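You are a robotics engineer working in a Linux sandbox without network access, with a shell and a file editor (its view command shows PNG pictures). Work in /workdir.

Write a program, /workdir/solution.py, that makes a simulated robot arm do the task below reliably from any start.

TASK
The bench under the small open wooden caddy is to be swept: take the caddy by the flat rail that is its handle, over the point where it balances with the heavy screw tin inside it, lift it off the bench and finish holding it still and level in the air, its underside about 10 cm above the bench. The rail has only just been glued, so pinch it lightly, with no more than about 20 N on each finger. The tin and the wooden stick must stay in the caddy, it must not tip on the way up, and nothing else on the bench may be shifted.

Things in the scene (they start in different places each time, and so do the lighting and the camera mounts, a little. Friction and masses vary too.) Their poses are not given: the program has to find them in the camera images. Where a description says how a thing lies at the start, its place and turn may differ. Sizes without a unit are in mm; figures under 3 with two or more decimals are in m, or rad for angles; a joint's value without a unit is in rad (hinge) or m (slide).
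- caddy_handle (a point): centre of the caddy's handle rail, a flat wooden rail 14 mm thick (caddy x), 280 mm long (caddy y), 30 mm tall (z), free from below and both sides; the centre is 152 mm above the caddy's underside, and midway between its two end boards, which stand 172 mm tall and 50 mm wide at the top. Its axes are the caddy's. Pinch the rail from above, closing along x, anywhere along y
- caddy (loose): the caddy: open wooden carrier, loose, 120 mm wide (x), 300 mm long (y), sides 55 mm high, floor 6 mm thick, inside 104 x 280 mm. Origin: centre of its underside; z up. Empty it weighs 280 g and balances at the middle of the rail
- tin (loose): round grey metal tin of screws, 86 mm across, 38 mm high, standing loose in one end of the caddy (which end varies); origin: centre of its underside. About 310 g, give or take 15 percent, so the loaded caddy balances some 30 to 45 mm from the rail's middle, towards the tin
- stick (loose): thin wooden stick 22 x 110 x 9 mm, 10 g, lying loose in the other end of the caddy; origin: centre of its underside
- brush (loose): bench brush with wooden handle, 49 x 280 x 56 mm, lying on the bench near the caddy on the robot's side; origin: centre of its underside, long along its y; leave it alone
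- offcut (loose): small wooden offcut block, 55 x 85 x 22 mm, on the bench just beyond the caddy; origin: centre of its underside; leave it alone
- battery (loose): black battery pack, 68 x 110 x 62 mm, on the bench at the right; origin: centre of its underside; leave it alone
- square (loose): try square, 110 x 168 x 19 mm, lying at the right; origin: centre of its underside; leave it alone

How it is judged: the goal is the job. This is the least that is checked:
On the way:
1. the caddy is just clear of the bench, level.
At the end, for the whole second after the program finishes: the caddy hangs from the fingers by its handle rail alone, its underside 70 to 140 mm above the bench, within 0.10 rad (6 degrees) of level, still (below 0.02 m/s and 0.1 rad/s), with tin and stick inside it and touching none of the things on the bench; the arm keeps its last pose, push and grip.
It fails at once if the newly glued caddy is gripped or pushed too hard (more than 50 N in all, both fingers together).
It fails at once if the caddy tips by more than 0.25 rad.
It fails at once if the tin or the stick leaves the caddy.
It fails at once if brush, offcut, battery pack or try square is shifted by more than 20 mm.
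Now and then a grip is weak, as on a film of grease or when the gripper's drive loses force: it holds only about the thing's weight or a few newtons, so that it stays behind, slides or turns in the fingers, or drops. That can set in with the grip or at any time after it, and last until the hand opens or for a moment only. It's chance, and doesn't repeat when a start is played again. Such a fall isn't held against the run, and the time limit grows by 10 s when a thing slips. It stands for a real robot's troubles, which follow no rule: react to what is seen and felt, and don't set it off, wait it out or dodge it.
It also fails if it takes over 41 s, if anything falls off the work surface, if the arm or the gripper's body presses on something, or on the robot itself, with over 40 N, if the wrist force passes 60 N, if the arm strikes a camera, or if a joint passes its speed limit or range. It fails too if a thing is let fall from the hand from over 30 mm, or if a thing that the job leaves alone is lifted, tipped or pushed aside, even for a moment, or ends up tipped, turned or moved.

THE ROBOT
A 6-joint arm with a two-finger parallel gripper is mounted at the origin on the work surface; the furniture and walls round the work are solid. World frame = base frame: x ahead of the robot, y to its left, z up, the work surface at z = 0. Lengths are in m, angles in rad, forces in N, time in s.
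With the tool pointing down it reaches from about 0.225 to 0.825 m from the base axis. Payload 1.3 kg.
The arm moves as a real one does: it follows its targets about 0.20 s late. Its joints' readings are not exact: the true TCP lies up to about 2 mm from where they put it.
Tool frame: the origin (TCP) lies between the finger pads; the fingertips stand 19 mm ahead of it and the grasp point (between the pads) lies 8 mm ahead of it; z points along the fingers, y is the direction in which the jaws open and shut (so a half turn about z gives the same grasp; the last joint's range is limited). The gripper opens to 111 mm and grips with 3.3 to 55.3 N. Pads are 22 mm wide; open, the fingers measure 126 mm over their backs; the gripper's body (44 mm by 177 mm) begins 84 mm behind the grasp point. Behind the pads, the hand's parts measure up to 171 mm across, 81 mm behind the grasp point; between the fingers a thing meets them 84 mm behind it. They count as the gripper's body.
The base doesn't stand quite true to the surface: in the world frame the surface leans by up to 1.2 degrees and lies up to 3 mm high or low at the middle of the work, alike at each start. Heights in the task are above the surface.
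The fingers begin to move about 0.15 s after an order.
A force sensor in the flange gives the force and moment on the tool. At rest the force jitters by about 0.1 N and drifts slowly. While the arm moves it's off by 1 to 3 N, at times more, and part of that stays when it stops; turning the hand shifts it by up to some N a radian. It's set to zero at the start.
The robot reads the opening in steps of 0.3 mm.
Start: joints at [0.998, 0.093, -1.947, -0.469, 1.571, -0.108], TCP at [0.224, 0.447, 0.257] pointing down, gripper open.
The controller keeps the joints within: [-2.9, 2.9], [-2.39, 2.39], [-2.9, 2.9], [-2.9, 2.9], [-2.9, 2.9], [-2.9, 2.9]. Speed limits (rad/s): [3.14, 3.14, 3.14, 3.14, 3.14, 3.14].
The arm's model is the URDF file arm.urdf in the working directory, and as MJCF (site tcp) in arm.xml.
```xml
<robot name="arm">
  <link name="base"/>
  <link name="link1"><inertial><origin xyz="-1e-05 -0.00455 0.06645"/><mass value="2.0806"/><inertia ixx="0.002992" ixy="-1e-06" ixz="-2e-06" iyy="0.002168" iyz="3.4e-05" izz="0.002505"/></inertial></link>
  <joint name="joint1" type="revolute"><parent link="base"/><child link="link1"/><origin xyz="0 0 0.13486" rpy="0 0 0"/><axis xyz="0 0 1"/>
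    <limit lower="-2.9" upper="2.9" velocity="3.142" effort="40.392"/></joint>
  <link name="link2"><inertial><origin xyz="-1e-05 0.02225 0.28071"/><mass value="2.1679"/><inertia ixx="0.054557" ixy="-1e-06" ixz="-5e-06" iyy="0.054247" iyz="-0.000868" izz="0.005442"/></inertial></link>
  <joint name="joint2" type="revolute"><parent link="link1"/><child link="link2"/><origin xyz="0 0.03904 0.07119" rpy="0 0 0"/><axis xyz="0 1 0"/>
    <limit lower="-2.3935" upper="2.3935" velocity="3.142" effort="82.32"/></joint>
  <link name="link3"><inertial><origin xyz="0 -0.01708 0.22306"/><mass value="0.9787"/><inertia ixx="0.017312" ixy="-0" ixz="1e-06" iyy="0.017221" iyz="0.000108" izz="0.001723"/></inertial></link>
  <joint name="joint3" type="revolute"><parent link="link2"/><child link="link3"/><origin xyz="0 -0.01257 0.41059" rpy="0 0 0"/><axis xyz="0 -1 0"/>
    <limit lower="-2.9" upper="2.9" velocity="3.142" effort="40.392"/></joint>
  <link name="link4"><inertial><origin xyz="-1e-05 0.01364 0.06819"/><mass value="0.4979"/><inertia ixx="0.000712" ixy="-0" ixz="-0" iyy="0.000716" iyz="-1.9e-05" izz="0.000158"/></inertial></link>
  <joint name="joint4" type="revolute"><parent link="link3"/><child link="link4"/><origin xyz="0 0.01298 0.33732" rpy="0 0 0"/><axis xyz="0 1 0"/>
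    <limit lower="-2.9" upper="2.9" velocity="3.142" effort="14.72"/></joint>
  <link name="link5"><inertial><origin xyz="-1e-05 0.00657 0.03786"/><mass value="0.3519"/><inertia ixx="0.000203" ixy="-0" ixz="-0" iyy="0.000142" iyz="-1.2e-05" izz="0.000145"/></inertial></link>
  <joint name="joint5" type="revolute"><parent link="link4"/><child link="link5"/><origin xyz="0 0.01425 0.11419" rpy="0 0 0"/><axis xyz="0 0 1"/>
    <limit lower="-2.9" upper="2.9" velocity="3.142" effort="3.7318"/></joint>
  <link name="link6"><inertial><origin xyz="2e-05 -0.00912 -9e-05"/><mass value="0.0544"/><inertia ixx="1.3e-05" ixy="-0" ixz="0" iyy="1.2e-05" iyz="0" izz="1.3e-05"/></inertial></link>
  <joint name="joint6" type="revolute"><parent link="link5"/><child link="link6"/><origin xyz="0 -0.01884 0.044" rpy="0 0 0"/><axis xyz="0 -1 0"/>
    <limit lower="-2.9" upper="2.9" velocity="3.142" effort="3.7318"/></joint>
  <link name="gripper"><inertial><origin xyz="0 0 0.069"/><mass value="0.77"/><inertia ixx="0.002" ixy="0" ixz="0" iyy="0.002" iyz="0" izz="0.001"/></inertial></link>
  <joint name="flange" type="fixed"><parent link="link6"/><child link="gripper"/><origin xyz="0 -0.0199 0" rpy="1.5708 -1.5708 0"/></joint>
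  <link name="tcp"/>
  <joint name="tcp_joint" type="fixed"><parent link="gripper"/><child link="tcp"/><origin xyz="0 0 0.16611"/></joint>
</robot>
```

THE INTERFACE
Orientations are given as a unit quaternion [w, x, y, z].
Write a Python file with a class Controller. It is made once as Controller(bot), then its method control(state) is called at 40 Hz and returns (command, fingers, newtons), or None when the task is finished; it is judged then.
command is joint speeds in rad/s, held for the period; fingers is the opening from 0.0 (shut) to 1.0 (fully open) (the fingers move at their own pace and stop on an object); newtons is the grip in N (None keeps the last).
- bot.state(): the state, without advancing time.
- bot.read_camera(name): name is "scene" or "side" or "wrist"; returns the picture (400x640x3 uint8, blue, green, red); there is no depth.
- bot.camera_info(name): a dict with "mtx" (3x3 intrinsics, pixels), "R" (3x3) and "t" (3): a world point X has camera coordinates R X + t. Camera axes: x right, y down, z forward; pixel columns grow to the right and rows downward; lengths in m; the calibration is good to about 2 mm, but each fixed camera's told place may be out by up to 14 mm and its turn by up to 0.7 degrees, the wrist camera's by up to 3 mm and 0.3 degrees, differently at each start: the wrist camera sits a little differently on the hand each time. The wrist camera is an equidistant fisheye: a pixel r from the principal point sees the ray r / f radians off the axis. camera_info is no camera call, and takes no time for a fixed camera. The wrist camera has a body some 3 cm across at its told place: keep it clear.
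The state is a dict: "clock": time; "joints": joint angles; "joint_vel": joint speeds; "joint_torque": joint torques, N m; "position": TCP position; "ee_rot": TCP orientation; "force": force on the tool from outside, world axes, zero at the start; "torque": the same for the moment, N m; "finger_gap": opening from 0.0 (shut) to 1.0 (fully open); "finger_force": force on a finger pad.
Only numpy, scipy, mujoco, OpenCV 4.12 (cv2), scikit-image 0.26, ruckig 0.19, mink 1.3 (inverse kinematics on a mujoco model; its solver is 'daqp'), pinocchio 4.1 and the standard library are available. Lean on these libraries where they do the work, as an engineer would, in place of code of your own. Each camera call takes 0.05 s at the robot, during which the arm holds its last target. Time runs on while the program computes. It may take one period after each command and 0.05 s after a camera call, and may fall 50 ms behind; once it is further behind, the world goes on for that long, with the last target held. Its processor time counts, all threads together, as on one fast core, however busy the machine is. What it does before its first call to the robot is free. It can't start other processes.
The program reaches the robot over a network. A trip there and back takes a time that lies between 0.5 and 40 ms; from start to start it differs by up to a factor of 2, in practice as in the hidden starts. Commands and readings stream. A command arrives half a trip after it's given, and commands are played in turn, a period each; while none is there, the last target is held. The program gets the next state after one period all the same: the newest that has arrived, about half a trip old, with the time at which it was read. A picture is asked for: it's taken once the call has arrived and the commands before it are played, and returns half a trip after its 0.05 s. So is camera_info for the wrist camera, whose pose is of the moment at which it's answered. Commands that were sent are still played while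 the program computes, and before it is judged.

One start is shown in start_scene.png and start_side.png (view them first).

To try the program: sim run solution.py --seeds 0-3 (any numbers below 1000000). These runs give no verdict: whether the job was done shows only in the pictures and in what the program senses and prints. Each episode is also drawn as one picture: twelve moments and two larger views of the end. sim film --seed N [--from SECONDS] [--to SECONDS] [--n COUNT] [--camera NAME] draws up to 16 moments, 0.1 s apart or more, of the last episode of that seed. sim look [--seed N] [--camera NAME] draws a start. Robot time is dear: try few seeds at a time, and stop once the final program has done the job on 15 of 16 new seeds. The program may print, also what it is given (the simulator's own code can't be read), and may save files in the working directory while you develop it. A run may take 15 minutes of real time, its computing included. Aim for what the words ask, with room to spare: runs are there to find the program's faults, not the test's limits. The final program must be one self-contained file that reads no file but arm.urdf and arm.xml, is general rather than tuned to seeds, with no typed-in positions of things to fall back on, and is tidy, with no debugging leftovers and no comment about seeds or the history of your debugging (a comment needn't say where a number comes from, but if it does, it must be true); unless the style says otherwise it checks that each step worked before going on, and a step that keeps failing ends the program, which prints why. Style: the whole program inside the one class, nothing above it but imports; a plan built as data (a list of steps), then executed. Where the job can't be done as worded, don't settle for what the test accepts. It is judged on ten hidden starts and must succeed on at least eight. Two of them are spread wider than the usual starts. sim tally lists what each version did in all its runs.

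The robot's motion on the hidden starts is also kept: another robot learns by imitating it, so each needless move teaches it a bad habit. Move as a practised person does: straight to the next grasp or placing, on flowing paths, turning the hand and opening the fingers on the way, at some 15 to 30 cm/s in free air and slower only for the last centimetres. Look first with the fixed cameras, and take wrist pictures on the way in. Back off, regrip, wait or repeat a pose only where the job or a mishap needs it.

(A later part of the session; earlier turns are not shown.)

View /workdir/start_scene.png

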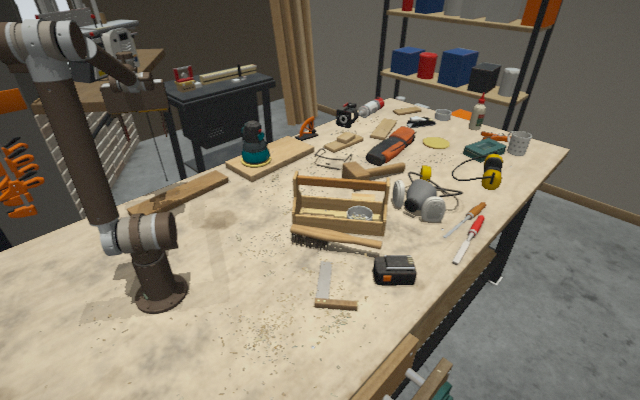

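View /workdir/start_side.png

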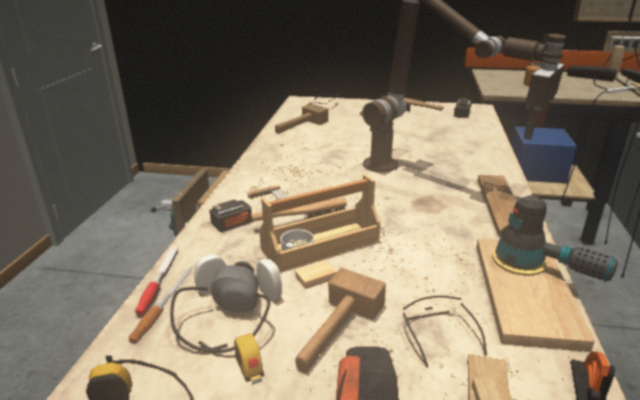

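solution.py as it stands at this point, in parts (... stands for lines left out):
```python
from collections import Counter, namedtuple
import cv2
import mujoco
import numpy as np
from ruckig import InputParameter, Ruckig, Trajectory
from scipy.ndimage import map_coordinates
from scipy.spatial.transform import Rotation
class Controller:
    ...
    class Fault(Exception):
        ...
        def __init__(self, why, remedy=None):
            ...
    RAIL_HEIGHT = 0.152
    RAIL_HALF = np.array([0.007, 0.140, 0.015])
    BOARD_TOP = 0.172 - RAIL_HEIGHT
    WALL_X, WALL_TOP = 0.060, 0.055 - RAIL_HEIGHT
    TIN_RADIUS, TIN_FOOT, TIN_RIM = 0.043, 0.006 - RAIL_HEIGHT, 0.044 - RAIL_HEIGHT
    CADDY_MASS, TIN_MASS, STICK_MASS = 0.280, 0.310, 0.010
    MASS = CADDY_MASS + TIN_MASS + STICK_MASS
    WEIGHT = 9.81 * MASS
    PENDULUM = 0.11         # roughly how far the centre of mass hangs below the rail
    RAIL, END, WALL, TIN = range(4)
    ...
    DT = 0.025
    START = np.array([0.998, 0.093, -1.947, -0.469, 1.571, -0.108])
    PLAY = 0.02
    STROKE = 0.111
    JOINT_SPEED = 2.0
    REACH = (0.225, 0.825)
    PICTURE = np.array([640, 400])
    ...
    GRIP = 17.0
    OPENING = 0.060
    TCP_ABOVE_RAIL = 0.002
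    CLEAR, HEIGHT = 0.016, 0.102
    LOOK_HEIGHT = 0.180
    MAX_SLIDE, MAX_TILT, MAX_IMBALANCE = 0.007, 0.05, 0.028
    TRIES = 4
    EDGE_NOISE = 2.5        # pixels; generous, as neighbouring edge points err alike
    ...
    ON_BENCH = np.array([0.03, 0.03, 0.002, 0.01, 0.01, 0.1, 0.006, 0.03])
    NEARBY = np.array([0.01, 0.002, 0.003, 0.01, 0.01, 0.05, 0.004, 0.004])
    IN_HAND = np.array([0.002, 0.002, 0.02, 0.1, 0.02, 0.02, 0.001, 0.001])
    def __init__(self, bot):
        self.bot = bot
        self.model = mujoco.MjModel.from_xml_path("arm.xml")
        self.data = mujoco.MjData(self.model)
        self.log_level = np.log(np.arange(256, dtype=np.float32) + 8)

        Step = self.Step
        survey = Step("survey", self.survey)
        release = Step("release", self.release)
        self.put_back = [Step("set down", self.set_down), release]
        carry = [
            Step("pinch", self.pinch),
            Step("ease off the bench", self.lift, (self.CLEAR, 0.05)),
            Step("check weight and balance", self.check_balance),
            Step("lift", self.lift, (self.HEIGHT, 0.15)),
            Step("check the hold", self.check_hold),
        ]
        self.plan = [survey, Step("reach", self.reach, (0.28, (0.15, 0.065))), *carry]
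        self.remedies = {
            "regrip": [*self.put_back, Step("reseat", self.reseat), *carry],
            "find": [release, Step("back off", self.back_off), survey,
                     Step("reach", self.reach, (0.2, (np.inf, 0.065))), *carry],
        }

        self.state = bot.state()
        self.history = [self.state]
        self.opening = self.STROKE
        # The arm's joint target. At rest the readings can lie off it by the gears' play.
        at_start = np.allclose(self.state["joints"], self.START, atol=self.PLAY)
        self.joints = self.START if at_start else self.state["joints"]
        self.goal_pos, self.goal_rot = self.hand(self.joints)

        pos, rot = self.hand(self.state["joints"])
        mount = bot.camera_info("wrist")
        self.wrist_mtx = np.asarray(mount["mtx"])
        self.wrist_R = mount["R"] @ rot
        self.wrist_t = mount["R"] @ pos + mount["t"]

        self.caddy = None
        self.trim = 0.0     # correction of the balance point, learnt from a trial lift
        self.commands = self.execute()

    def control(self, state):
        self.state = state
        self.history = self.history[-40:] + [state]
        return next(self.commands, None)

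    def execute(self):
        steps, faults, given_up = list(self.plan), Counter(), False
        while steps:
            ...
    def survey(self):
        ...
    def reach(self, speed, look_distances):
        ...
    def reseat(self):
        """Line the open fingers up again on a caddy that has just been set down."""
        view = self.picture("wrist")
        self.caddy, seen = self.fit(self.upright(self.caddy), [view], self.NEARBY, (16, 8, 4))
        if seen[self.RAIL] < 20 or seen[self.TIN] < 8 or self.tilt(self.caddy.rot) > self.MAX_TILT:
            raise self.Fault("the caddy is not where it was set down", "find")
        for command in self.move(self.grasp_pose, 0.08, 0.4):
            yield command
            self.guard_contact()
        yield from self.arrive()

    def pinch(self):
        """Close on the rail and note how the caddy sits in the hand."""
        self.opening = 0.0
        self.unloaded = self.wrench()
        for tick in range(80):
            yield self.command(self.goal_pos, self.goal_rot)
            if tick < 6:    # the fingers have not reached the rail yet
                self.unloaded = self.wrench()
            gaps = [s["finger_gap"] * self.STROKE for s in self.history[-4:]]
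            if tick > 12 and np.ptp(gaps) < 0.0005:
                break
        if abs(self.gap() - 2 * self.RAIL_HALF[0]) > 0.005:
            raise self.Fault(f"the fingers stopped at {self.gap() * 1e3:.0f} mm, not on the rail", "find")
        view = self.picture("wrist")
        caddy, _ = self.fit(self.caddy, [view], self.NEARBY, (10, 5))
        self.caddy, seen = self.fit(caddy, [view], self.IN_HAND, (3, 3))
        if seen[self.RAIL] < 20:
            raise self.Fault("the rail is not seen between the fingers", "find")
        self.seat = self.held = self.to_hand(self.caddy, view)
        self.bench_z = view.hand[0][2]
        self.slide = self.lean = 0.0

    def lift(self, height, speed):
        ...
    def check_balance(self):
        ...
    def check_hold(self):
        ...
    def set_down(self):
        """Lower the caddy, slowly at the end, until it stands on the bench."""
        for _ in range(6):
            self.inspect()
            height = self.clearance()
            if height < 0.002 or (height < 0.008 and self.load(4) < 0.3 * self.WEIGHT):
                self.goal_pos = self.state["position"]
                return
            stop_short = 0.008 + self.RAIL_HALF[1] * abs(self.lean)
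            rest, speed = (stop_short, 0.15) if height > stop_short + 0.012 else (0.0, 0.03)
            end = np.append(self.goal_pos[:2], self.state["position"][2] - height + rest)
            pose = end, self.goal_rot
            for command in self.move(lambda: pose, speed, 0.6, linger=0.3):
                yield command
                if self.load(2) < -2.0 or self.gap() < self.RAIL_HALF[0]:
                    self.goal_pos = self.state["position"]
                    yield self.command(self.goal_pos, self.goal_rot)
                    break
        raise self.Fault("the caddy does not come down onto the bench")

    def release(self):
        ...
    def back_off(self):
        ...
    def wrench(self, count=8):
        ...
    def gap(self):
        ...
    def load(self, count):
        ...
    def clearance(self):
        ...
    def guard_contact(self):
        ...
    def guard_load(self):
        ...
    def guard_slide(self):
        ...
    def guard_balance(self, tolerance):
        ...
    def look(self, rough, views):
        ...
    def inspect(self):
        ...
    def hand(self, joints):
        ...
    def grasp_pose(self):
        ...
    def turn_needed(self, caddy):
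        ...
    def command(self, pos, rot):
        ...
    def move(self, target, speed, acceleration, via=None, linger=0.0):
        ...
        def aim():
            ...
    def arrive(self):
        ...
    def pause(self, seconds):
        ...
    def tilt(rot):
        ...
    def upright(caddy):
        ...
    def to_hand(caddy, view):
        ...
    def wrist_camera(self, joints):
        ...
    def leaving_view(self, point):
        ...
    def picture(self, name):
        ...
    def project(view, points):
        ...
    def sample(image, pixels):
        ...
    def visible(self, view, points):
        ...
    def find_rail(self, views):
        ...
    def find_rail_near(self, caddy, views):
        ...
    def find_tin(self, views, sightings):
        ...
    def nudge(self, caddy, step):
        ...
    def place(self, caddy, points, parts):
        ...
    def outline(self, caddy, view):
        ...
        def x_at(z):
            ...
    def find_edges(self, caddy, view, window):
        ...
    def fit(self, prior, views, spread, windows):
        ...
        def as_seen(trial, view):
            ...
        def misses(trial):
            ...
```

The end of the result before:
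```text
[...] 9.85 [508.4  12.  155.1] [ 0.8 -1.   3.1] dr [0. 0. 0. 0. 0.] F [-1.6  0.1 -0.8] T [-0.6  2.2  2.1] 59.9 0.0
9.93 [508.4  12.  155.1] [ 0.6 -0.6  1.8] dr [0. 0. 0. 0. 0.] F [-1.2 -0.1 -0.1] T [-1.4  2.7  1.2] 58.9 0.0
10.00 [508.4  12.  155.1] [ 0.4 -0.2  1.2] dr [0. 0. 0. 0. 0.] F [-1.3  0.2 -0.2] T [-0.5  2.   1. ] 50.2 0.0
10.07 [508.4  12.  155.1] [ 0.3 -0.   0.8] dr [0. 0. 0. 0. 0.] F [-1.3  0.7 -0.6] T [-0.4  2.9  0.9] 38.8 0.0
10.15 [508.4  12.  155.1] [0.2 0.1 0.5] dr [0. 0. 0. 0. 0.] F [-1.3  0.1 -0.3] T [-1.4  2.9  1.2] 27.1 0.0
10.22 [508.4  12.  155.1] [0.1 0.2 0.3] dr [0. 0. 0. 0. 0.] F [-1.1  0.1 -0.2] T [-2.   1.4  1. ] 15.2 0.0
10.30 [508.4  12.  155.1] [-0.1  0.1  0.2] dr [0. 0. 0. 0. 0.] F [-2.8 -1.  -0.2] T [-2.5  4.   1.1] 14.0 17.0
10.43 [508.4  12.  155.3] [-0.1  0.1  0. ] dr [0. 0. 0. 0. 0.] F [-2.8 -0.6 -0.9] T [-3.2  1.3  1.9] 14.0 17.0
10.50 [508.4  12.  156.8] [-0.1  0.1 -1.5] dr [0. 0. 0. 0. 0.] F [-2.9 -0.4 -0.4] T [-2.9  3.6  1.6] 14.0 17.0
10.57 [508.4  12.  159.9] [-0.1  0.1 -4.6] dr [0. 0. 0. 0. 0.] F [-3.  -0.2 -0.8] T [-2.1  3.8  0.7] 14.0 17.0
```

```bash
cd /workdir; python3 - <<'E'
s=open('solution.py').read()
def rep(a,b):
    global s
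    assert s.count(a)==1,a
    s=s.replace(a,b)
def between(a,b,new):
    global s
    i=s.index(a);j=s.index(b,i) if b else len(s);s=s[:i]+new+s[j:]
between("            stop_short = 0.008","            for command in self.move(lambda: pose, speed, 0.6, linger=0.3)",'''            # Go briskly only while the fingertips are above a standing caddy's rail.
            brisk_to = max(0.04, self.slide + 0.008 + self.RAIL_HALF[1] * abs(self.lean))
            rise, speed = (brisk_to, 0.15) if height + self.slide > brisk_to + 0.015 else (self.slide, 0.04)
            pose = np.append(self.goal_pos[:2], self.bench_z + rise), self.goal_rot
''')
rep("self.move(self.grasp_pose, 0.08, 0.4)","self.move(self.grasp_pose, 0.15, 0.4)")
rep('''        self.caddy = None
        self.trim = 0.0     # correction of the balance point, learnt from a trial lift
''','''        self.caddy = None
        self.trim = 0.0                 # correction of the balance point, learnt from a lift
        self.unloaded = None            # force and moment just before the pinch
        self.bench_z = None             # height of the TCP at the pinch
        self.seat = self.held = None    # the caddy in the hand's frame: at the pinch, and last seen
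        self.slide = self.lean = 0.0    # how far it has sunk and turned in the fingers since
''')
rep('''        self.unloaded = self.wrench()
        for tick''','''        for tick''')
open('solution.py','w').write(s)
E
cat solution.py; awk 'length>112{print FILENAME": "FNR}' solution.py; python3 - <<'E'
import pickle,glob
print([round(max(s['finger_force'] for s in pickle.load(open(f,'rb'))['states']),1) for f in sorted(glob.glob('/workdir/data/r_*'))])
E
```

```text
from collections import Counter, namedtuple

import cv2
import mujoco
import numpy as np
from ruckig import InputParameter, Ruckig, Trajectory
from scipy.ndimage import map_coordinates
from scipy.spatial.transform import Rotation


class Controller:
    """Lifts the caddy by its rail, over the balance point, and holds it level.

    The fixed cameras place the caddy roughly; wrist pictures taken on the way in
    place it and the tin closely. The job is a list of steps. Each is a generator
    of commands that raises Fault if its check fails, and the fault names the
    steps that put things right before the job is taken up again.
    """

    Step = namedtuple("Step", "name action args", defaults=[()])
    # Frame of the caddy at its rail's centre, and the tin's (x, y) in that frame.
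    Caddy = namedtuple("Caddy", "pos rot tin")
    # A camera and its picture. hand is (position, rotation, opening), or None for a fixed camera.
    View = namedtuple("View", "mtx R t hand velocity colour redness warmth", defaults=[None] * 5)

    class Fault(Exception):
        """A failed check: why, and the name of the remedy (None: repeat the step)."""

        def __init__(self, why, remedy=None):
            super().__init__(why)
            self.remedy = remedy

    # The caddy; heights are measured from the rail's centre.
    RAIL_HEIGHT = 0.152
    RAIL_HALF = np.array([0.007, 0.140, 0.015])
    BOARD_TOP = 0.172 - RAIL_HEIGHT
    WALL_X, WALL_TOP = 0.060, 0.055 - RAIL_HEIGHT
    TIN_RADIUS, TIN_FOOT, TIN_RIM = 0.043, 0.006 - RAIL_HEIGHT, 0.044 - RAIL_HEIGHT
    CADDY_MASS, TIN_MASS, STICK_MASS = 0.280, 0.310, 0.010
    MASS = CADDY_MASS + TIN_MASS + STICK_MASS
    WEIGHT = 9.81 * MASS
    PENDULUM = 0.11         # roughly how far the centre of mass hangs below the rail
    RAIL, END, WALL, TIN = range(4)

    # The robot.
    DT = 0.025
    START = np.array([0.998, 0.093, -1.947, -0.469, 1.571, -0.108])
    PLAY = 0.02
    STROKE = 0.111
    JOINT_SPEED = 2.0
    REACH = (0.225, 0.825)
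    PICTURE = np.array([640, 400])

    # The job.
    GRIP = 17.0
    OPENING = 0.060
    TCP_ABOVE_RAIL = 0.002
    CLEAR, HEIGHT = 0.016, 0.102
    LOOK_HEIGHT = 0.180
    MAX_SLIDE, MAX_TILT, MAX_IMBALANCE = 0.007, 0.05, 0.028
    TRIES = 4

    EDGE_NOISE = 2.5        # pixels; generous, as neighbouring edge points err alike
    # Spread allowed in a fit: shift xyz, turn xyz (caddy axes), tin xy.
    ON_BENCH = np.array([0.03, 0.03, 0.002, 0.01, 0.01, 0.1, 0.006, 0.03])
    NEARBY = np.array([0.01, 0.002, 0.003, 0.01, 0.01, 0.05, 0.004, 0.004])
    IN_HAND = np.array([0.002, 0.002, 0.02, 0.1, 0.02, 0.02, 0.001, 0.001])

    def __init__(self, bot):
        self.bot = bot
        self.model = mujoco.MjModel.from_xml_path("arm.xml")
        self.data = mujoco.MjData(self.model)
        self.log_level = np.log(np.arange(256, dtype=np.float32) + 8)

        Step = self.Step
        survey = Step("survey", self.survey)
        release = Step("release", self.release)
        self.put_back = [Step("set down", self.set_down), release]
        carry = [
            Step("pinch", self.pinch),
            Step("ease off the bench", self.lift, (self.CLEAR, 0.05)),
            Step("check weight and balance", self.check_balance),
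            Step("lift", self.lift, (self.HEIGHT, 0.15)),
            Step("check the hold", self.check_hold),
        ]
        self.plan = [survey, Step("reach", self.reach, (0.28, (0.15, 0.065))), *carry]
        self.remedies = {
            "regrip": [*self.put_back, Step("reseat", self.reseat), *carry],
            "find": [release, Step("back off", self.back_off), survey,
                     Step("reach", self.reach, (0.2, (np.inf, 0.065))), *carry],
        }

        self.state = bot.state()
        self.history = [self.state]
        self.opening = self.STROKE
        # The arm's joint target. At rest the readings can lie off it by the gears' play.
        at_start = np.allclose(self.state["joints"], self.START, atol=self.PLAY)
        self.joints = self.START if at_start else self.state["joints"]
        self.goal_pos, self.goal_rot = self.hand(self.joints)

        pos, rot = self.hand(self.state["joints"])
        mount = bot.camera_info("wrist")
        self.wrist_mtx = np.asarray(mount["mtx"])
        self.wrist_R = mount["R"] @ rot
        self.wrist_t = mount["R"] @ pos + mount["t"]

        self.caddy = None
        self.trim = 0.0                 # correction of the balance point, learnt from a lift
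        self.unloaded = None            # force and moment just before the pinch
        self.bench_z = None             # height of the TCP at the pinch
        self.seat = self.held = None    # the caddy in the hand's frame: at the pinch, and last seen
        self.slide = self.lean = 0.0    # how far it has sunk and turned in the fingers since
        self.commands = self.execute()

    def control(self, state):
        self.state = state
        self.history = self.history[-40:] + [state]
        return next(self.commands, None)

    def execute(self):
        steps, faults, given_up = list(self.plan), Counter(), False
        while steps:
            step = steps.pop(0)
            try:
                yield from step.action(*step.args)
            except self.Fault as fault:
                print(f"{self.state['clock']:.1f} s, {step.name}: {fault}")
                faults[step.name] += 1
                if given_up:
                    return
                if faults[step.name] >= self.TRIES:
                    print(f"Giving up: '{step.name}' failed {self.TRIES} times.")
                    given_up = True
                    steps = list(self.put_back) if fault.remedy == "regrip" else []
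                else:
                    steps = list(self.remedies[fault.remedy]) if fault.remedy else [step, *steps]

    # ------------------------------------------------------------------ steps

    def survey(self):
        """Place the caddy, and tell which end the tin is in, with the fixed cameras."""
        views = [self.picture(name) for name in ("scene", "side")]
        sightings, contrast = self.find_rail(views)
        if contrast < 0.04:
            raise self.Fault("no handle rail in the fixed cameras' pictures")
        centre = np.mean([sighting.pos for sighting in sightings], axis=0)
        caddy = self.Caddy(centre, sightings[0].rot, self.find_tin(views, sightings))
        turned = self.Caddy(centre, caddy.rot * [-1, -1, 1], -caddy.tin)
        self.caddy, self.trim = min(caddy, turned, key=self.turn_needed), 0.0
        yield self.command(self.goal_pos, self.goal_rot)

    def reach(self, speed, look_distances):
        """Swing in over the rail and down round it, taking wrist pictures on the way."""
        self.opening = self.OPENING
        rough, looks, views = self.caddy, list(look_distances), []
        start, (target, _) = self.goal_pos, self.grasp_pose()
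        span = np.linalg.norm((target - start)[:2])

        # Come in over one half of the rail, so that the camera has that end in view.
        axis = rough.rot[:, 1]
        outward = axis if (start - target) @ axis > -0.5 * span else -axis
        rail_end = rough.pos + (self.RAIL_HALF[1] + 0.03) * outward + [0, 0, self.BOARD_TOP]
        over = target + max((rough.pos - target) @ outward, 0.0) * outward
        over[2] += min(0.05 + 0.5 * span, 0.21)
        lead = 0.5 * (start + target)
        lead += max((rough.pos - lead) @ outward + 0.15 * span, 0.0) * outward
        lead[2] = max(start[2], over[2]) - 0.05

        for command in self.move(self.grasp_pose, speed, 0.4, via=(lead, over)):
            yield command
            self.guard_contact()
            distance = np.linalg.norm(self.state["position"] - self.grasp_pose()[0])
            due = any(distance < limit for limit in looks)
            if due or (not views and distance < 0.3 and self.leaving_view(rail_end)):
                looks = [limit for limit in looks if limit < distance - 0.025]
                views.append(self.picture("wrist"))
                if not self.look(rough, views) and not looks:
                    raise self.Fault("the wrist camera does not show the rail, its end and the tin", "find")
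        yield from self.arrive()

    def reseat(self):
        """Line the open fingers up again on a caddy that has just been set down."""
        view = self.picture("wrist")
        self.caddy, seen = self.fit(self.upright(self.caddy), [view], self.NEARBY, (16, 8, 4))
        if seen[self.RAIL] < 20 or seen[self.TIN] < 8 or self.tilt(self.caddy.rot) > self.MAX_TILT:
            raise self.Fault("the caddy is not where it was set down", "find")
        for command in self.move(self.grasp_pose, 0.15, 0.4):
            yield command
            self.guard_contact()
        yield from self.arrive()

    def pinch(self):
        """Close on the rail and note how the caddy sits in the hand."""
        self.opening = 0.0
        for tick in range(80):
            yield self.command(self.goal_pos, self.goal_rot)
            if tick < 6:    # the fingers have not reached the rail yet
                self.unloaded = self.wrench()
            gaps = [s["finger_gap"] * self.STROKE for s in self.history[-4:]]
            if tick > 12 and np.ptp(gaps) < 0.0005:
                break
        if abs(self.gap() - 2 * self.RAIL_HALF[0]) > 0.005:
            raise self.Fault(f"the fingers stopped at {self.gap() * 1e3:.0f} mm, not on the rail", "find")
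        view = self.picture("wrist")
        caddy, _ = self.fit(self.caddy, [view], self.NEARBY, (10, 5))
        self.caddy, seen = self.fit(caddy, [view], self.IN_HAND, (3, 3))
        if seen[self.RAIL] < 20:
            raise self.Fault("the rail is not seen between the fingers", "find")
        self.seat = self.held = self.to_hand(self.caddy, view)
        self.bench_z = view.hand[0][2]
        self.slide = self.lean = 0.0

    def lift(self, height, speed):
        """Raise the caddy's underside to the height, feeling for the loss of its weight."""
        rise = self.bench_z + height + self.slide - self.goal_pos[2]
        pose = self.goal_pos + [0, 0, rise], self.goal_rot
        for command in self.move(lambda: pose, speed, 0.35):
            yield command
            self.guard_load()

    def check_balance(self):
        """With the caddy just clear of the bench: is it carried, level and balanced?"""
        yield from self.pause(0.35)
        self.inspect()
        self.guard_slide()
        if self.load(6) < 0.4 * self.WEIGHT:
            raise self.Fault(f"the hand carries only {self.load(6):.1f} N", "regrip")
        self.guard_balance(self.MAX_IMBALANCE)

    def check_hold(self):
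        """At the top: the arm at rest, and the caddy level and unmoved between two pictures."""
        yield from self.pause(0.15)
        self.inspect()
        self.guard_slide()
        slide, lean = self.slide, self.lean
        yield from self.pause(0.25)
        for _ in range(80):
            if np.abs(self.state["joint_vel"]).max() < 0.03:
                break
            yield from self.pause(self.DT)
        else:
            raise self.Fault("the arm does not come to rest")
        self.inspect()
        self.guard_slide()
        self.guard_balance(np.inf)
        if abs(self.slide - slide) > 0.002 or abs(self.lean - lean) > 0.015:
            raise self.Fault("the rail is creeping in the fingers", "regrip")
        if abs(self.clearance() - self.HEIGHT) > 0.02:
            raise self.Fault(f"the caddy hangs {self.clearance() * 1e3:.0f} mm above the bench", "regrip")
        print(f"Holding the caddy {self.clearance() * 1e3:.0f} mm above the bench, "
              f"{self.tilt(self.caddy.rot):.3f} rad from level.")

    def set_down(self):
        """Lower the caddy, slowly at the end, until it stands on the bench."""
        for _ in range(6):
            self.inspect()
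            height = self.clearance()
            if height < 0.002 or (height < 0.008 and self.load(4) < 0.3 * self.WEIGHT):
                self.goal_pos = self.state["position"]
                return
            # Go briskly only while the fingertips are above a standing caddy's rail.
            brisk_to = max(0.04, self.slide + 0.008 + self.RAIL_HALF[1] * abs(self.lean))
            rise, speed = (brisk_to, 0.15) if height + self.slide > brisk_to + 0.015 else (self.slide, 0.04)
            pose = np.append(self.goal_pos[:2], self.bench_z + rise), self.goal_rot
            for command in self.move(lambda: pose, speed, 0.6, linger=0.3):
                yield command
                if self.load(2) < -2.0 or self.gap() < self.RAIL_HALF[0]:
                    self.goal_pos = self.state["position"]
                    yield self.command(self.goal_pos, self.goal_rot)
                    break
        raise self.Fault("the caddy does not come down onto the bench")

    def release(self):
        self.opening = self.OPENING
        for _ in range(60):
            yield self.command(self.goal_pos, self.goal_rot)
            if self.gap() > self.OPENING - 0.004:
                return
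        raise self.Fault("the fingers do not open")

    def back_off(self):
        """Rise straight up to where the wrist camera sees the caddy from end to end."""
        top = np.append(self.goal_pos[:2], self.RAIL_HEIGHT + self.LOOK_HEIGHT)
        pose = top, self.goal_rot
        yield from self.move(lambda: pose, 0.2, 0.6, linger=0.1)

    # ----------------------------------------------------------------- checks

    def wrench(self, count=8):
        return np.mean([np.append(s["force"], s["torque"]) for s in self.history[-count:]], axis=0)

    def gap(self):
        return self.state["finger_gap"] * self.STROKE

    def load(self, count):
        """The weight on the hand since the pinch."""
        return self.unloaded[2] - self.wrench(count)[2]

    def clearance(self):
        """Height of the caddy's underside above the bench, below the fingers."""
        return self.state["position"][2] - self.bench_z - self.slide

    def guard_contact(self):
        if np.linalg.norm(self.wrench(3)[:3]) > 12.0:
            self.goal_pos = self.state["position"]
            raise self.Fault("the open hand has run into something", "find")

    def guard_load(self):
        if self.gap() < self.RAIL_HALF[0]:
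            raise self.Fault("the rail has slipped out of the fingers", "find")
        if max(s["finger_force"] for s in self.history[-6:]) < 0.5 * self.GRIP:
            raise self.Fault(f"the grip has fallen to {self.state['finger_force']:.1f} N", "regrip")
        if self.clearance() > 0.02 and self.load(6) < 0.3 * self.WEIGHT:
            self.inspect()
            self.guard_slide()

    def guard_slide(self):
        if self.slide > self.MAX_SLIDE:
            raise self.Fault(f"the rail has slid {self.slide * 1e3:.0f} mm in the fingers", "regrip")

    def guard_balance(self, tolerance):
        """If the caddy leans, or its weight twists the hand, move the next grip towards the heavy end."""
< truncated lines 323-425 >
...ith the grasp pose; the rest settles as the fingers close."""
        pos, rot = self.grasp_pose()
        for tick in range(80):
            error = pos - self.state["position"]
            if np.all(np.abs(error @ self.caddy.rot) < (0.004, 0.006, 0.014)):
                return
            if tick > 12:   # the lag is over, so what remains is play in the joints
                self.goal_pos = self.goal_pos + 0.05 * error
            yield self.command(self.goal_pos, rot)
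            self.guard_contact()
        raise self.Fault("the hand does not get to the rail", "find")

    def pause(self, seconds):
        for _ in range(round(seconds / self.DT)):
            yield self.command(self.goal_pos, self.goal_rot)
            self.guard_load()

    # ------------------------------------------------------------- perception

    @staticmethod
    def tilt(rot):
        return np.arccos(min(rot[2, 2], 1.0))

    @staticmethod
    def upright(caddy):
        yaw = np.arctan2(caddy.rot[1, 0], caddy.rot[0, 0])
        return caddy._replace(rot=Rotation.from_euler("z", yaw).as_matrix())

    @staticmethod
    def to_hand(caddy, view):
        pos, rot, _ = view.hand
        return caddy._replace(pos=rot.T @ (caddy.pos - pos), rot=rot.T @ caddy.rot)

    def wrist_camera(self, joints):
        pos, rot = self.hand(joints)
        R = self.wrist_R @ rot.T
        return self.View(self.wrist_mtx, R, self.wrist_t - R @ pos, (pos, rot, self.gap()))

    def leaving_view(self, point):
        """Whether the wrist camera sees the point now but is about to lose it."""
        now, soon = (self.visible(self.wrist_camera(self.state["joints"] + ahead * self.state["joint_vel"]), point)
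                     for ahead in (0.0, 0.05))
        return now and not soon

    def picture(self, name):
        """Take a picture. The rail stands out in its redness, the grey tin in its warmth."""
        before = self.bot.state()
        image = self.bot.read_camera(name)
        if name == "wrist":
            # The picture dates from the start of the call's 0.05 s at the robot.
            after = self.bot.state()
            share = 0.05 / max(after["clock"] - before["clock"], 0.05)
            joints = after["joints"] + share * (before["joints"] - after["joints"])
            view = self.wrist_camera(joints)
            soon, _ = self.hand(joints + self.DT * before["joint_vel"])
            view = view._replace(velocity=(soon - view.hand[0]) / self.DT)
        else:
            info = self.bot.camera_info(name)
            view = self.View(*(np.asarray(info[key]) for key in ("mtx", "R", "t")))
        blue, green, red = cv2.split(cv2.LUT(cv2.GaussianBlur(image, (0, 0), 0.8), self.log_level))
        return view._replace(colour=image, redness=red - green, warmth=0.5 * (red + green) - blue)

    @staticmethod
    def project(view, points):
        ray = points @ view.R.T + view.t
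        if view.hand is None:
            scale = 1 / np.maximum(ray[..., 2], 1e-3)
        else:
            off_axis = np.hypot(ray[..., 0], ray[..., 1]) + 1e-9
            scale = np.arctan2(off_axis, ray[..., 2]) / off_axis
        return ray[..., :2] * scale[..., None] * np.diag(view.mtx)[:2] + view.mtx[:2, 2]

    @staticmethod
    def sample(image, pixels):
        return map_coordinates(image, [pixels[..., 1], pixels[..., 0]], np.float32, order=1, mode="nearest")

    def visible(self, view, points):
        """Which points lie in the picture and are not behind the hand."""
        pixels = self.project(view, points)
        inside = np.all((pixels > 4) & (pixels < self.PICTURE - 5), axis=-1)
        if view.hand is None:
            return inside
        pos, rot, gap = view.hand
        eye = -self.wrist_R.T @ self.wrist_t
        ray = (points - pos) @ rot - eye
        slope = ray / np.minimum(ray[..., :1], -1e-6)
        inside &= eye[2] + slope[..., 2] * (0.024 - eye[0]) > -0.080
        for face in np.linspace(-0.014, 0.014, 5):
            _, y, z = np.moveaxis(eye + slope * (face - eye[0]), -1, 0)
            outside_pad = np.abs(y) - gap / 2
            inside &= ~((z < 0.026) & (outside_pad > -0.005) & (outside_pad < 0.03 - 0.7 * z))
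        return inside

    def find_rail(self, views):
        """Search top-down maps at the rail's height for a red bar that all views agree on.

        Returns the caddy as each view has it, and the bar's mean contrast.
        """
        cell, half, slack = 0.004, 150, 8
        size = (2 * half + 1,) * 2
        origin = np.array([np.mean(self.REACH), 0.0]) - cell * half
        x, y = np.meshgrid(*(o + cell * np.arange(size[0]) for o in origin))
        plane = np.dstack([x, y, np.full(size, self.RAIL_HEIGHT)])
        maps = [cv2.remap(v.redness, self.project(v, plane).astype(np.float32), None, cv2.INTER_LINEAR)
                for v in views]
        radius = np.hypot(x, y)
        allowed = (radius > self.REACH[0]) & (radius < self.REACH[1])
        allowed &= np.hypot(x - x.mean(), y) < cell * half - self.RAIL_HALF[1] - 0.02
        for view in views:
            allowed &= self.visible(view, plane)

        best = -np.inf, None, None, None
        for yaw in np.arange(-90.0, 90.0, 3.0):
            turn = cv2.getRotationMatrix2D((half, half), yaw, 1)
            scores = []
            for top_down in maps:
                strip = cv2.blur(cv2.warpAffine(top_down, turn, size), (3, 17))
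                ridge = strip - np.maximum(np.roll(strip, 10, 1), np.roll(strip, -10, 1))
                quarters = np.array([np.roll(ridge, k, 0) for k in (-26, -9, 9, 26)]).clip(max=0.2)
                scores.append(0.5 * (quarters.min(axis=0) + quarters.mean(axis=0)))
            near = [cv2.dilate(s, np.ones((2 * slack + 1,) * 2)) for s in scores]
            agreed = 0.5 * (np.mean(near, axis=0) + np.min(near, axis=0))
            mask = cv2.warpAffine(allowed.astype(np.uint8), turn, size)
            _, score, _, where = cv2.minMaxLoc(agreed, mask)
            if score > best[0]:
                best = score, yaw, where, scores

        score, yaw, where, scores = best
        rot = Rotation.from_euler("z", yaw, degrees=True).as_matrix()
        sightings = []
        for own in scores:
            window = cv2.getRectSubPix(own, (2 * slack + 1,) * 2, where)
            peak = np.add(where, cv2.minMaxLoc(window)[3]) - slack - half
            centre = origin + cell * (half + rot[:2, :2] @ peak)
            sightings.append(self.Caddy(np.append(centre, self.RAIL_HEIGHT), rot, np.zeros(2)))
        return sightings, score

    def find_rail_near(self, caddy, views):
        """Shift and turn a rough estimate onto the rail in wrist pictures: across it, then along."""
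        across, yaw, along, flank = np.meshgrid(
            np.arange(-0.048, 0.049, 0.004), np.arange(-0.15, 0.151, 0.03),
            np.linspace(-0.11, 0.11, 12), (0.0, -0.02, 0.02), indexing="ij")
        local = np.stack([across + flank - yaw * along, along, np.full_like(along, 0.008)], axis=-1)
        points = caddy.pos + local @ caddy.rot.T
        score = 0.0
        for view in views:
            redness = self.sample(view.redness, self.project(view, points))
            ridge = np.minimum(redness[..., 0] - redness[..., 1:].max(axis=-1), 0.2)
            score += np.sum(ridge * self.visible(view, points[..., 0, :]), axis=-1)
        best = np.unravel_index(score.argmax(), score.shape) + (0, 0)
        caddy = self.nudge(caddy, np.array([across[best], 0, 0, 0, 0, yaw[best], 0, 0]))

        along, shifts = np.arange(-0.2, 0.201, 0.002), np.arange(-0.05, 0.051, 0.002)
        local = np.stack(np.broadcast_arrays([-0.004, 0.0, 0.004], along[:, None], 0.013), axis=-1)
        points = caddy.pos + local @ caddy.rot.T
        score = -0.2 * np.abs(shifts)
        for view in views:
            redness = self.sample(view.redness, self.project(view, points)).max(axis=1)
            seen = self.visible(view, points[:, 1])
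            if seen.any():
                on_rail = seen * np.clip(redness - 0.75 * np.median(redness[seen]), -0.05, 0.05)
                score += (np.abs(along - shifts[:, None]) < self.RAIL_HALF[1]) @ on_rail
        return caddy._replace(pos=caddy.pos + shifts[score.argmax()] * caddy.rot[:, 1])

    def find_tin(self, views, sightings):
        """The place in the caddy where a tin-sized disc looks greyest."""
        places = np.outer((-1, 1), np.arange(0.045, 0.1, 0.004)).ravel()
        angles = np.linspace(0, 2 * np.pi, 16, endpoint=False)
        disc = np.concatenate([np.c_[r * np.cos(angles), r * np.sin(angles), np.full(16, self.TIN_RIM)]
                               for r in (0.02, 0.029, 0.038)])
        local = disc + places[:, None, None] * [0, 1, 0]
        score = np.zeros(len(places))
        for view, caddy in zip(views, sightings):
            points = caddy.pos + local @ caddy.rot.T
            warmth, seen = self.sample(view.warmth, self.project(view, points)), self.visible(view, points)
            grey = np.clip(1 - warmth / (0.6 * np.percentile(warmth, 75)), 0, 1)
            score += np.sum(grey * seen, axis=1) / (seen.sum(axis=1) + 8)
        return np.array([0.0, places[score.argmax()]])

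    def nudge(self, caddy, step):
        return self.Caddy(caddy.pos + caddy.rot @ step[:3],
                          caddy.rot @ cv2.Rodrigues(step[3:6])[0], caddy.tin + step[6:])

    def place(self, caddy, points, parts):
        """World positions of outline points; those of the tin are given from its axis."""
        return caddy.pos + (points + np.outer(parts == self.TIN, np.append(caddy.tin, 0))) @ caddy.rot.T

    def outline(self, caddy, view):
        """Points on the outlines of rail, walls and tin, their outward directions and parts."""
        eye = caddy.rot.T @ (-view.R.T @ view.t - caddy.pos)
        half_x, half_y, half_z = self.RAIL_HALF
        rows = []
        for side in (-1, 1):
            z = -half_z if side * eye[0] > half_x else half_z
            rows += [(side * half_x, y, z, side, 0, 0, self.RAIL) for y in np.linspace(-0.13, 0.13, 90)]
            rows += [(x, side * half_y, self.BOARD_TOP, 0, side, 0, self.END)
                     for x in np.linspace(-0.003, 0.003, 4)]
            z = -self.RAIL_HEIGHT if side * eye[0] > self.WALL_X else self.WALL_TOP
            rows += [(side * self.WALL_X, y, z, side, 0, 0, self.WALL) for y in np.linspace(-0.125, 0.125, 48)]
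        for angle in np.linspace(0, 2 * np.pi, 72, endpoint=False):
            out = np.array([np.cos(angle), np.sin(angle)])
            z = self.TIN_FOOT if out @ (eye[:2] - caddy.tin) > self.TIN_RADIUS else self.TIN_RIM
            rows.append((*(self.TIN_RADIUS * out), z, *out, 0, self.TIN))
        rows = np.array(rows)
        points, outward, parts = rows[:, :3], rows[:, 3:6], rows[:, 6].astype(int)

        world = self.place(caddy, points, parts)
        local = (world - caddy.pos) @ caddy.rot

        def x_at(z):
            return eye[0] + (local[:, 0] - eye[0]) * (z - eye[2]) / (local[:, 2] - eye[2])

        crossing = np.array([x_at(half_z), x_at(-half_z)])
        behind_rail = (crossing.min(axis=0) < half_x + 0.003) & (crossing.max(axis=0) > -half_x - 0.003)
        behind_wall = np.abs(x_at(self.WALL_TOP)) > self.WALL_X - 0.009
        keep = self.visible(view, world) & ~(behind_rail & (parts >= self.WALL))
        keep &= ~(behind_wall & (parts == self.TIN))
        return points[keep], outward[keep], parts[keep]

    def find_edges(self, caddy, view, window):
        """Search across each outline for its edge, up to window pixels away."""
        points, outward, parts = self.outline(caddy, view)
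        pixels, beyond, beside = (self.project(view, self.place(caddy, points + 0.001 * d, parts))
                                  for d in (0, outward, np.cross(outward, [0, 0, 1])))
        normals = (beside - pixels) @ [[0, 1], [-1, 0]]
        normals *= (np.sign(np.sum(normals * (beyond - pixels), axis=1)) / np.linalg.norm(normals, axis=1))[:, None]

        offsets = np.arange(-window - 2, window + 3)
        lines = pixels[:, None] + offsets[:, None] * normals[:, None]
        profile = np.where((parts <= self.END)[:, None], self.sample(view.redness, lines),
                           0.5 * self.sample(view.warmth, lines))
        profile[parts == self.TIN] *= -1
        fall, offsets = profile[:, :-4] - profile[:, 4:], offsets[2:-2]
        best = np.argmax(fall * (1 - 0.3 * (offsets / window) ** 2), axis=1)
        edges = pixels + offsets[best, None] * normals

        # Sub-pixel place: where the colour is halfway between those on either side.
        lines = edges[:, None] + np.arange(-3, 4)[:, None] * normals[:, None]
        colours = np.stack([self.sample(view.colour[..., c], lines) for c in range(3)], axis=-1)
        colours -= colours[:, -1:].copy()
        contrast = np.sum(colours[:, 0] ** 2, axis=1) + 1e-6
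        inner = np.clip(np.einsum("nkc,nc->nk", colours, colours[:, 0]) / contrast[:, None], 0, 1)
        edges += (inner.sum(axis=1) - 3.5)[:, None] * normals

        keep = (fall[np.arange(len(best)), best] > 0.03) & (contrast > 15 ** 2)
        return points[keep], parts[keep], edges[keep], normals[keep]

    def fit(self, prior, views, spread, windows):
        """Fit the caddy's outline to wrist pictures by robust Gauss-Newton steps.

        The unknowns are a nudge of the prior and, last, the pictures' delay, which
        displaces those taken on the move. Returns the caddy and, for each part,
        how many edge points agree with it.
        """
        spread = np.append(spread, 0.01)
        step = np.zeros(9)

        def as_seen(trial, view):
            caddy = self.nudge(prior, trial[:8])
            return caddy._replace(pos=caddy.pos + trial[8] * view.velocity)

        def misses(trial):
            return np.concatenate([
                np.sum((self.project(view, self.place(as_seen(trial, view), points, parts)) - edges) * normals, 1)
                for view, (points, parts, edges, normals) in zip(views, found)])

        for window in windows:
            found = [self.find_edges(as_seen(step, view), view, window) for view in views]
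            miss = misses(step)
            jacobian = np.column_stack([(misses(step + 1e-5 * d) - miss) / 1e-5 for d in np.eye(9)])
            update = np.zeros(9)
            for scale in np.geomspace(0.5 * window, 0.7, 6):
                weighted = jacobian.T / (1 + ((miss + jacobian @ update) / scale) ** 2) / self.EDGE_NOISE ** 2
                update = -np.linalg.solve(weighted @ jacobian + np.diag(spread ** -2.0),
                                          weighted @ miss + step / spread ** 2)
            step = step + update
        parts = np.concatenate([parts for _, parts, _, _ in found])
        return self.nudge(prior, step[:8]), np.bincount(parts[np.abs(misses(step)) < 1.5], minlength=4)
solution.py: 465
solution.py: 650
solution.py: 688
[17.0, 17.0, 17.1, 17.0, 17.0, 17.0, 17.0, 17.1, 17.0]
```

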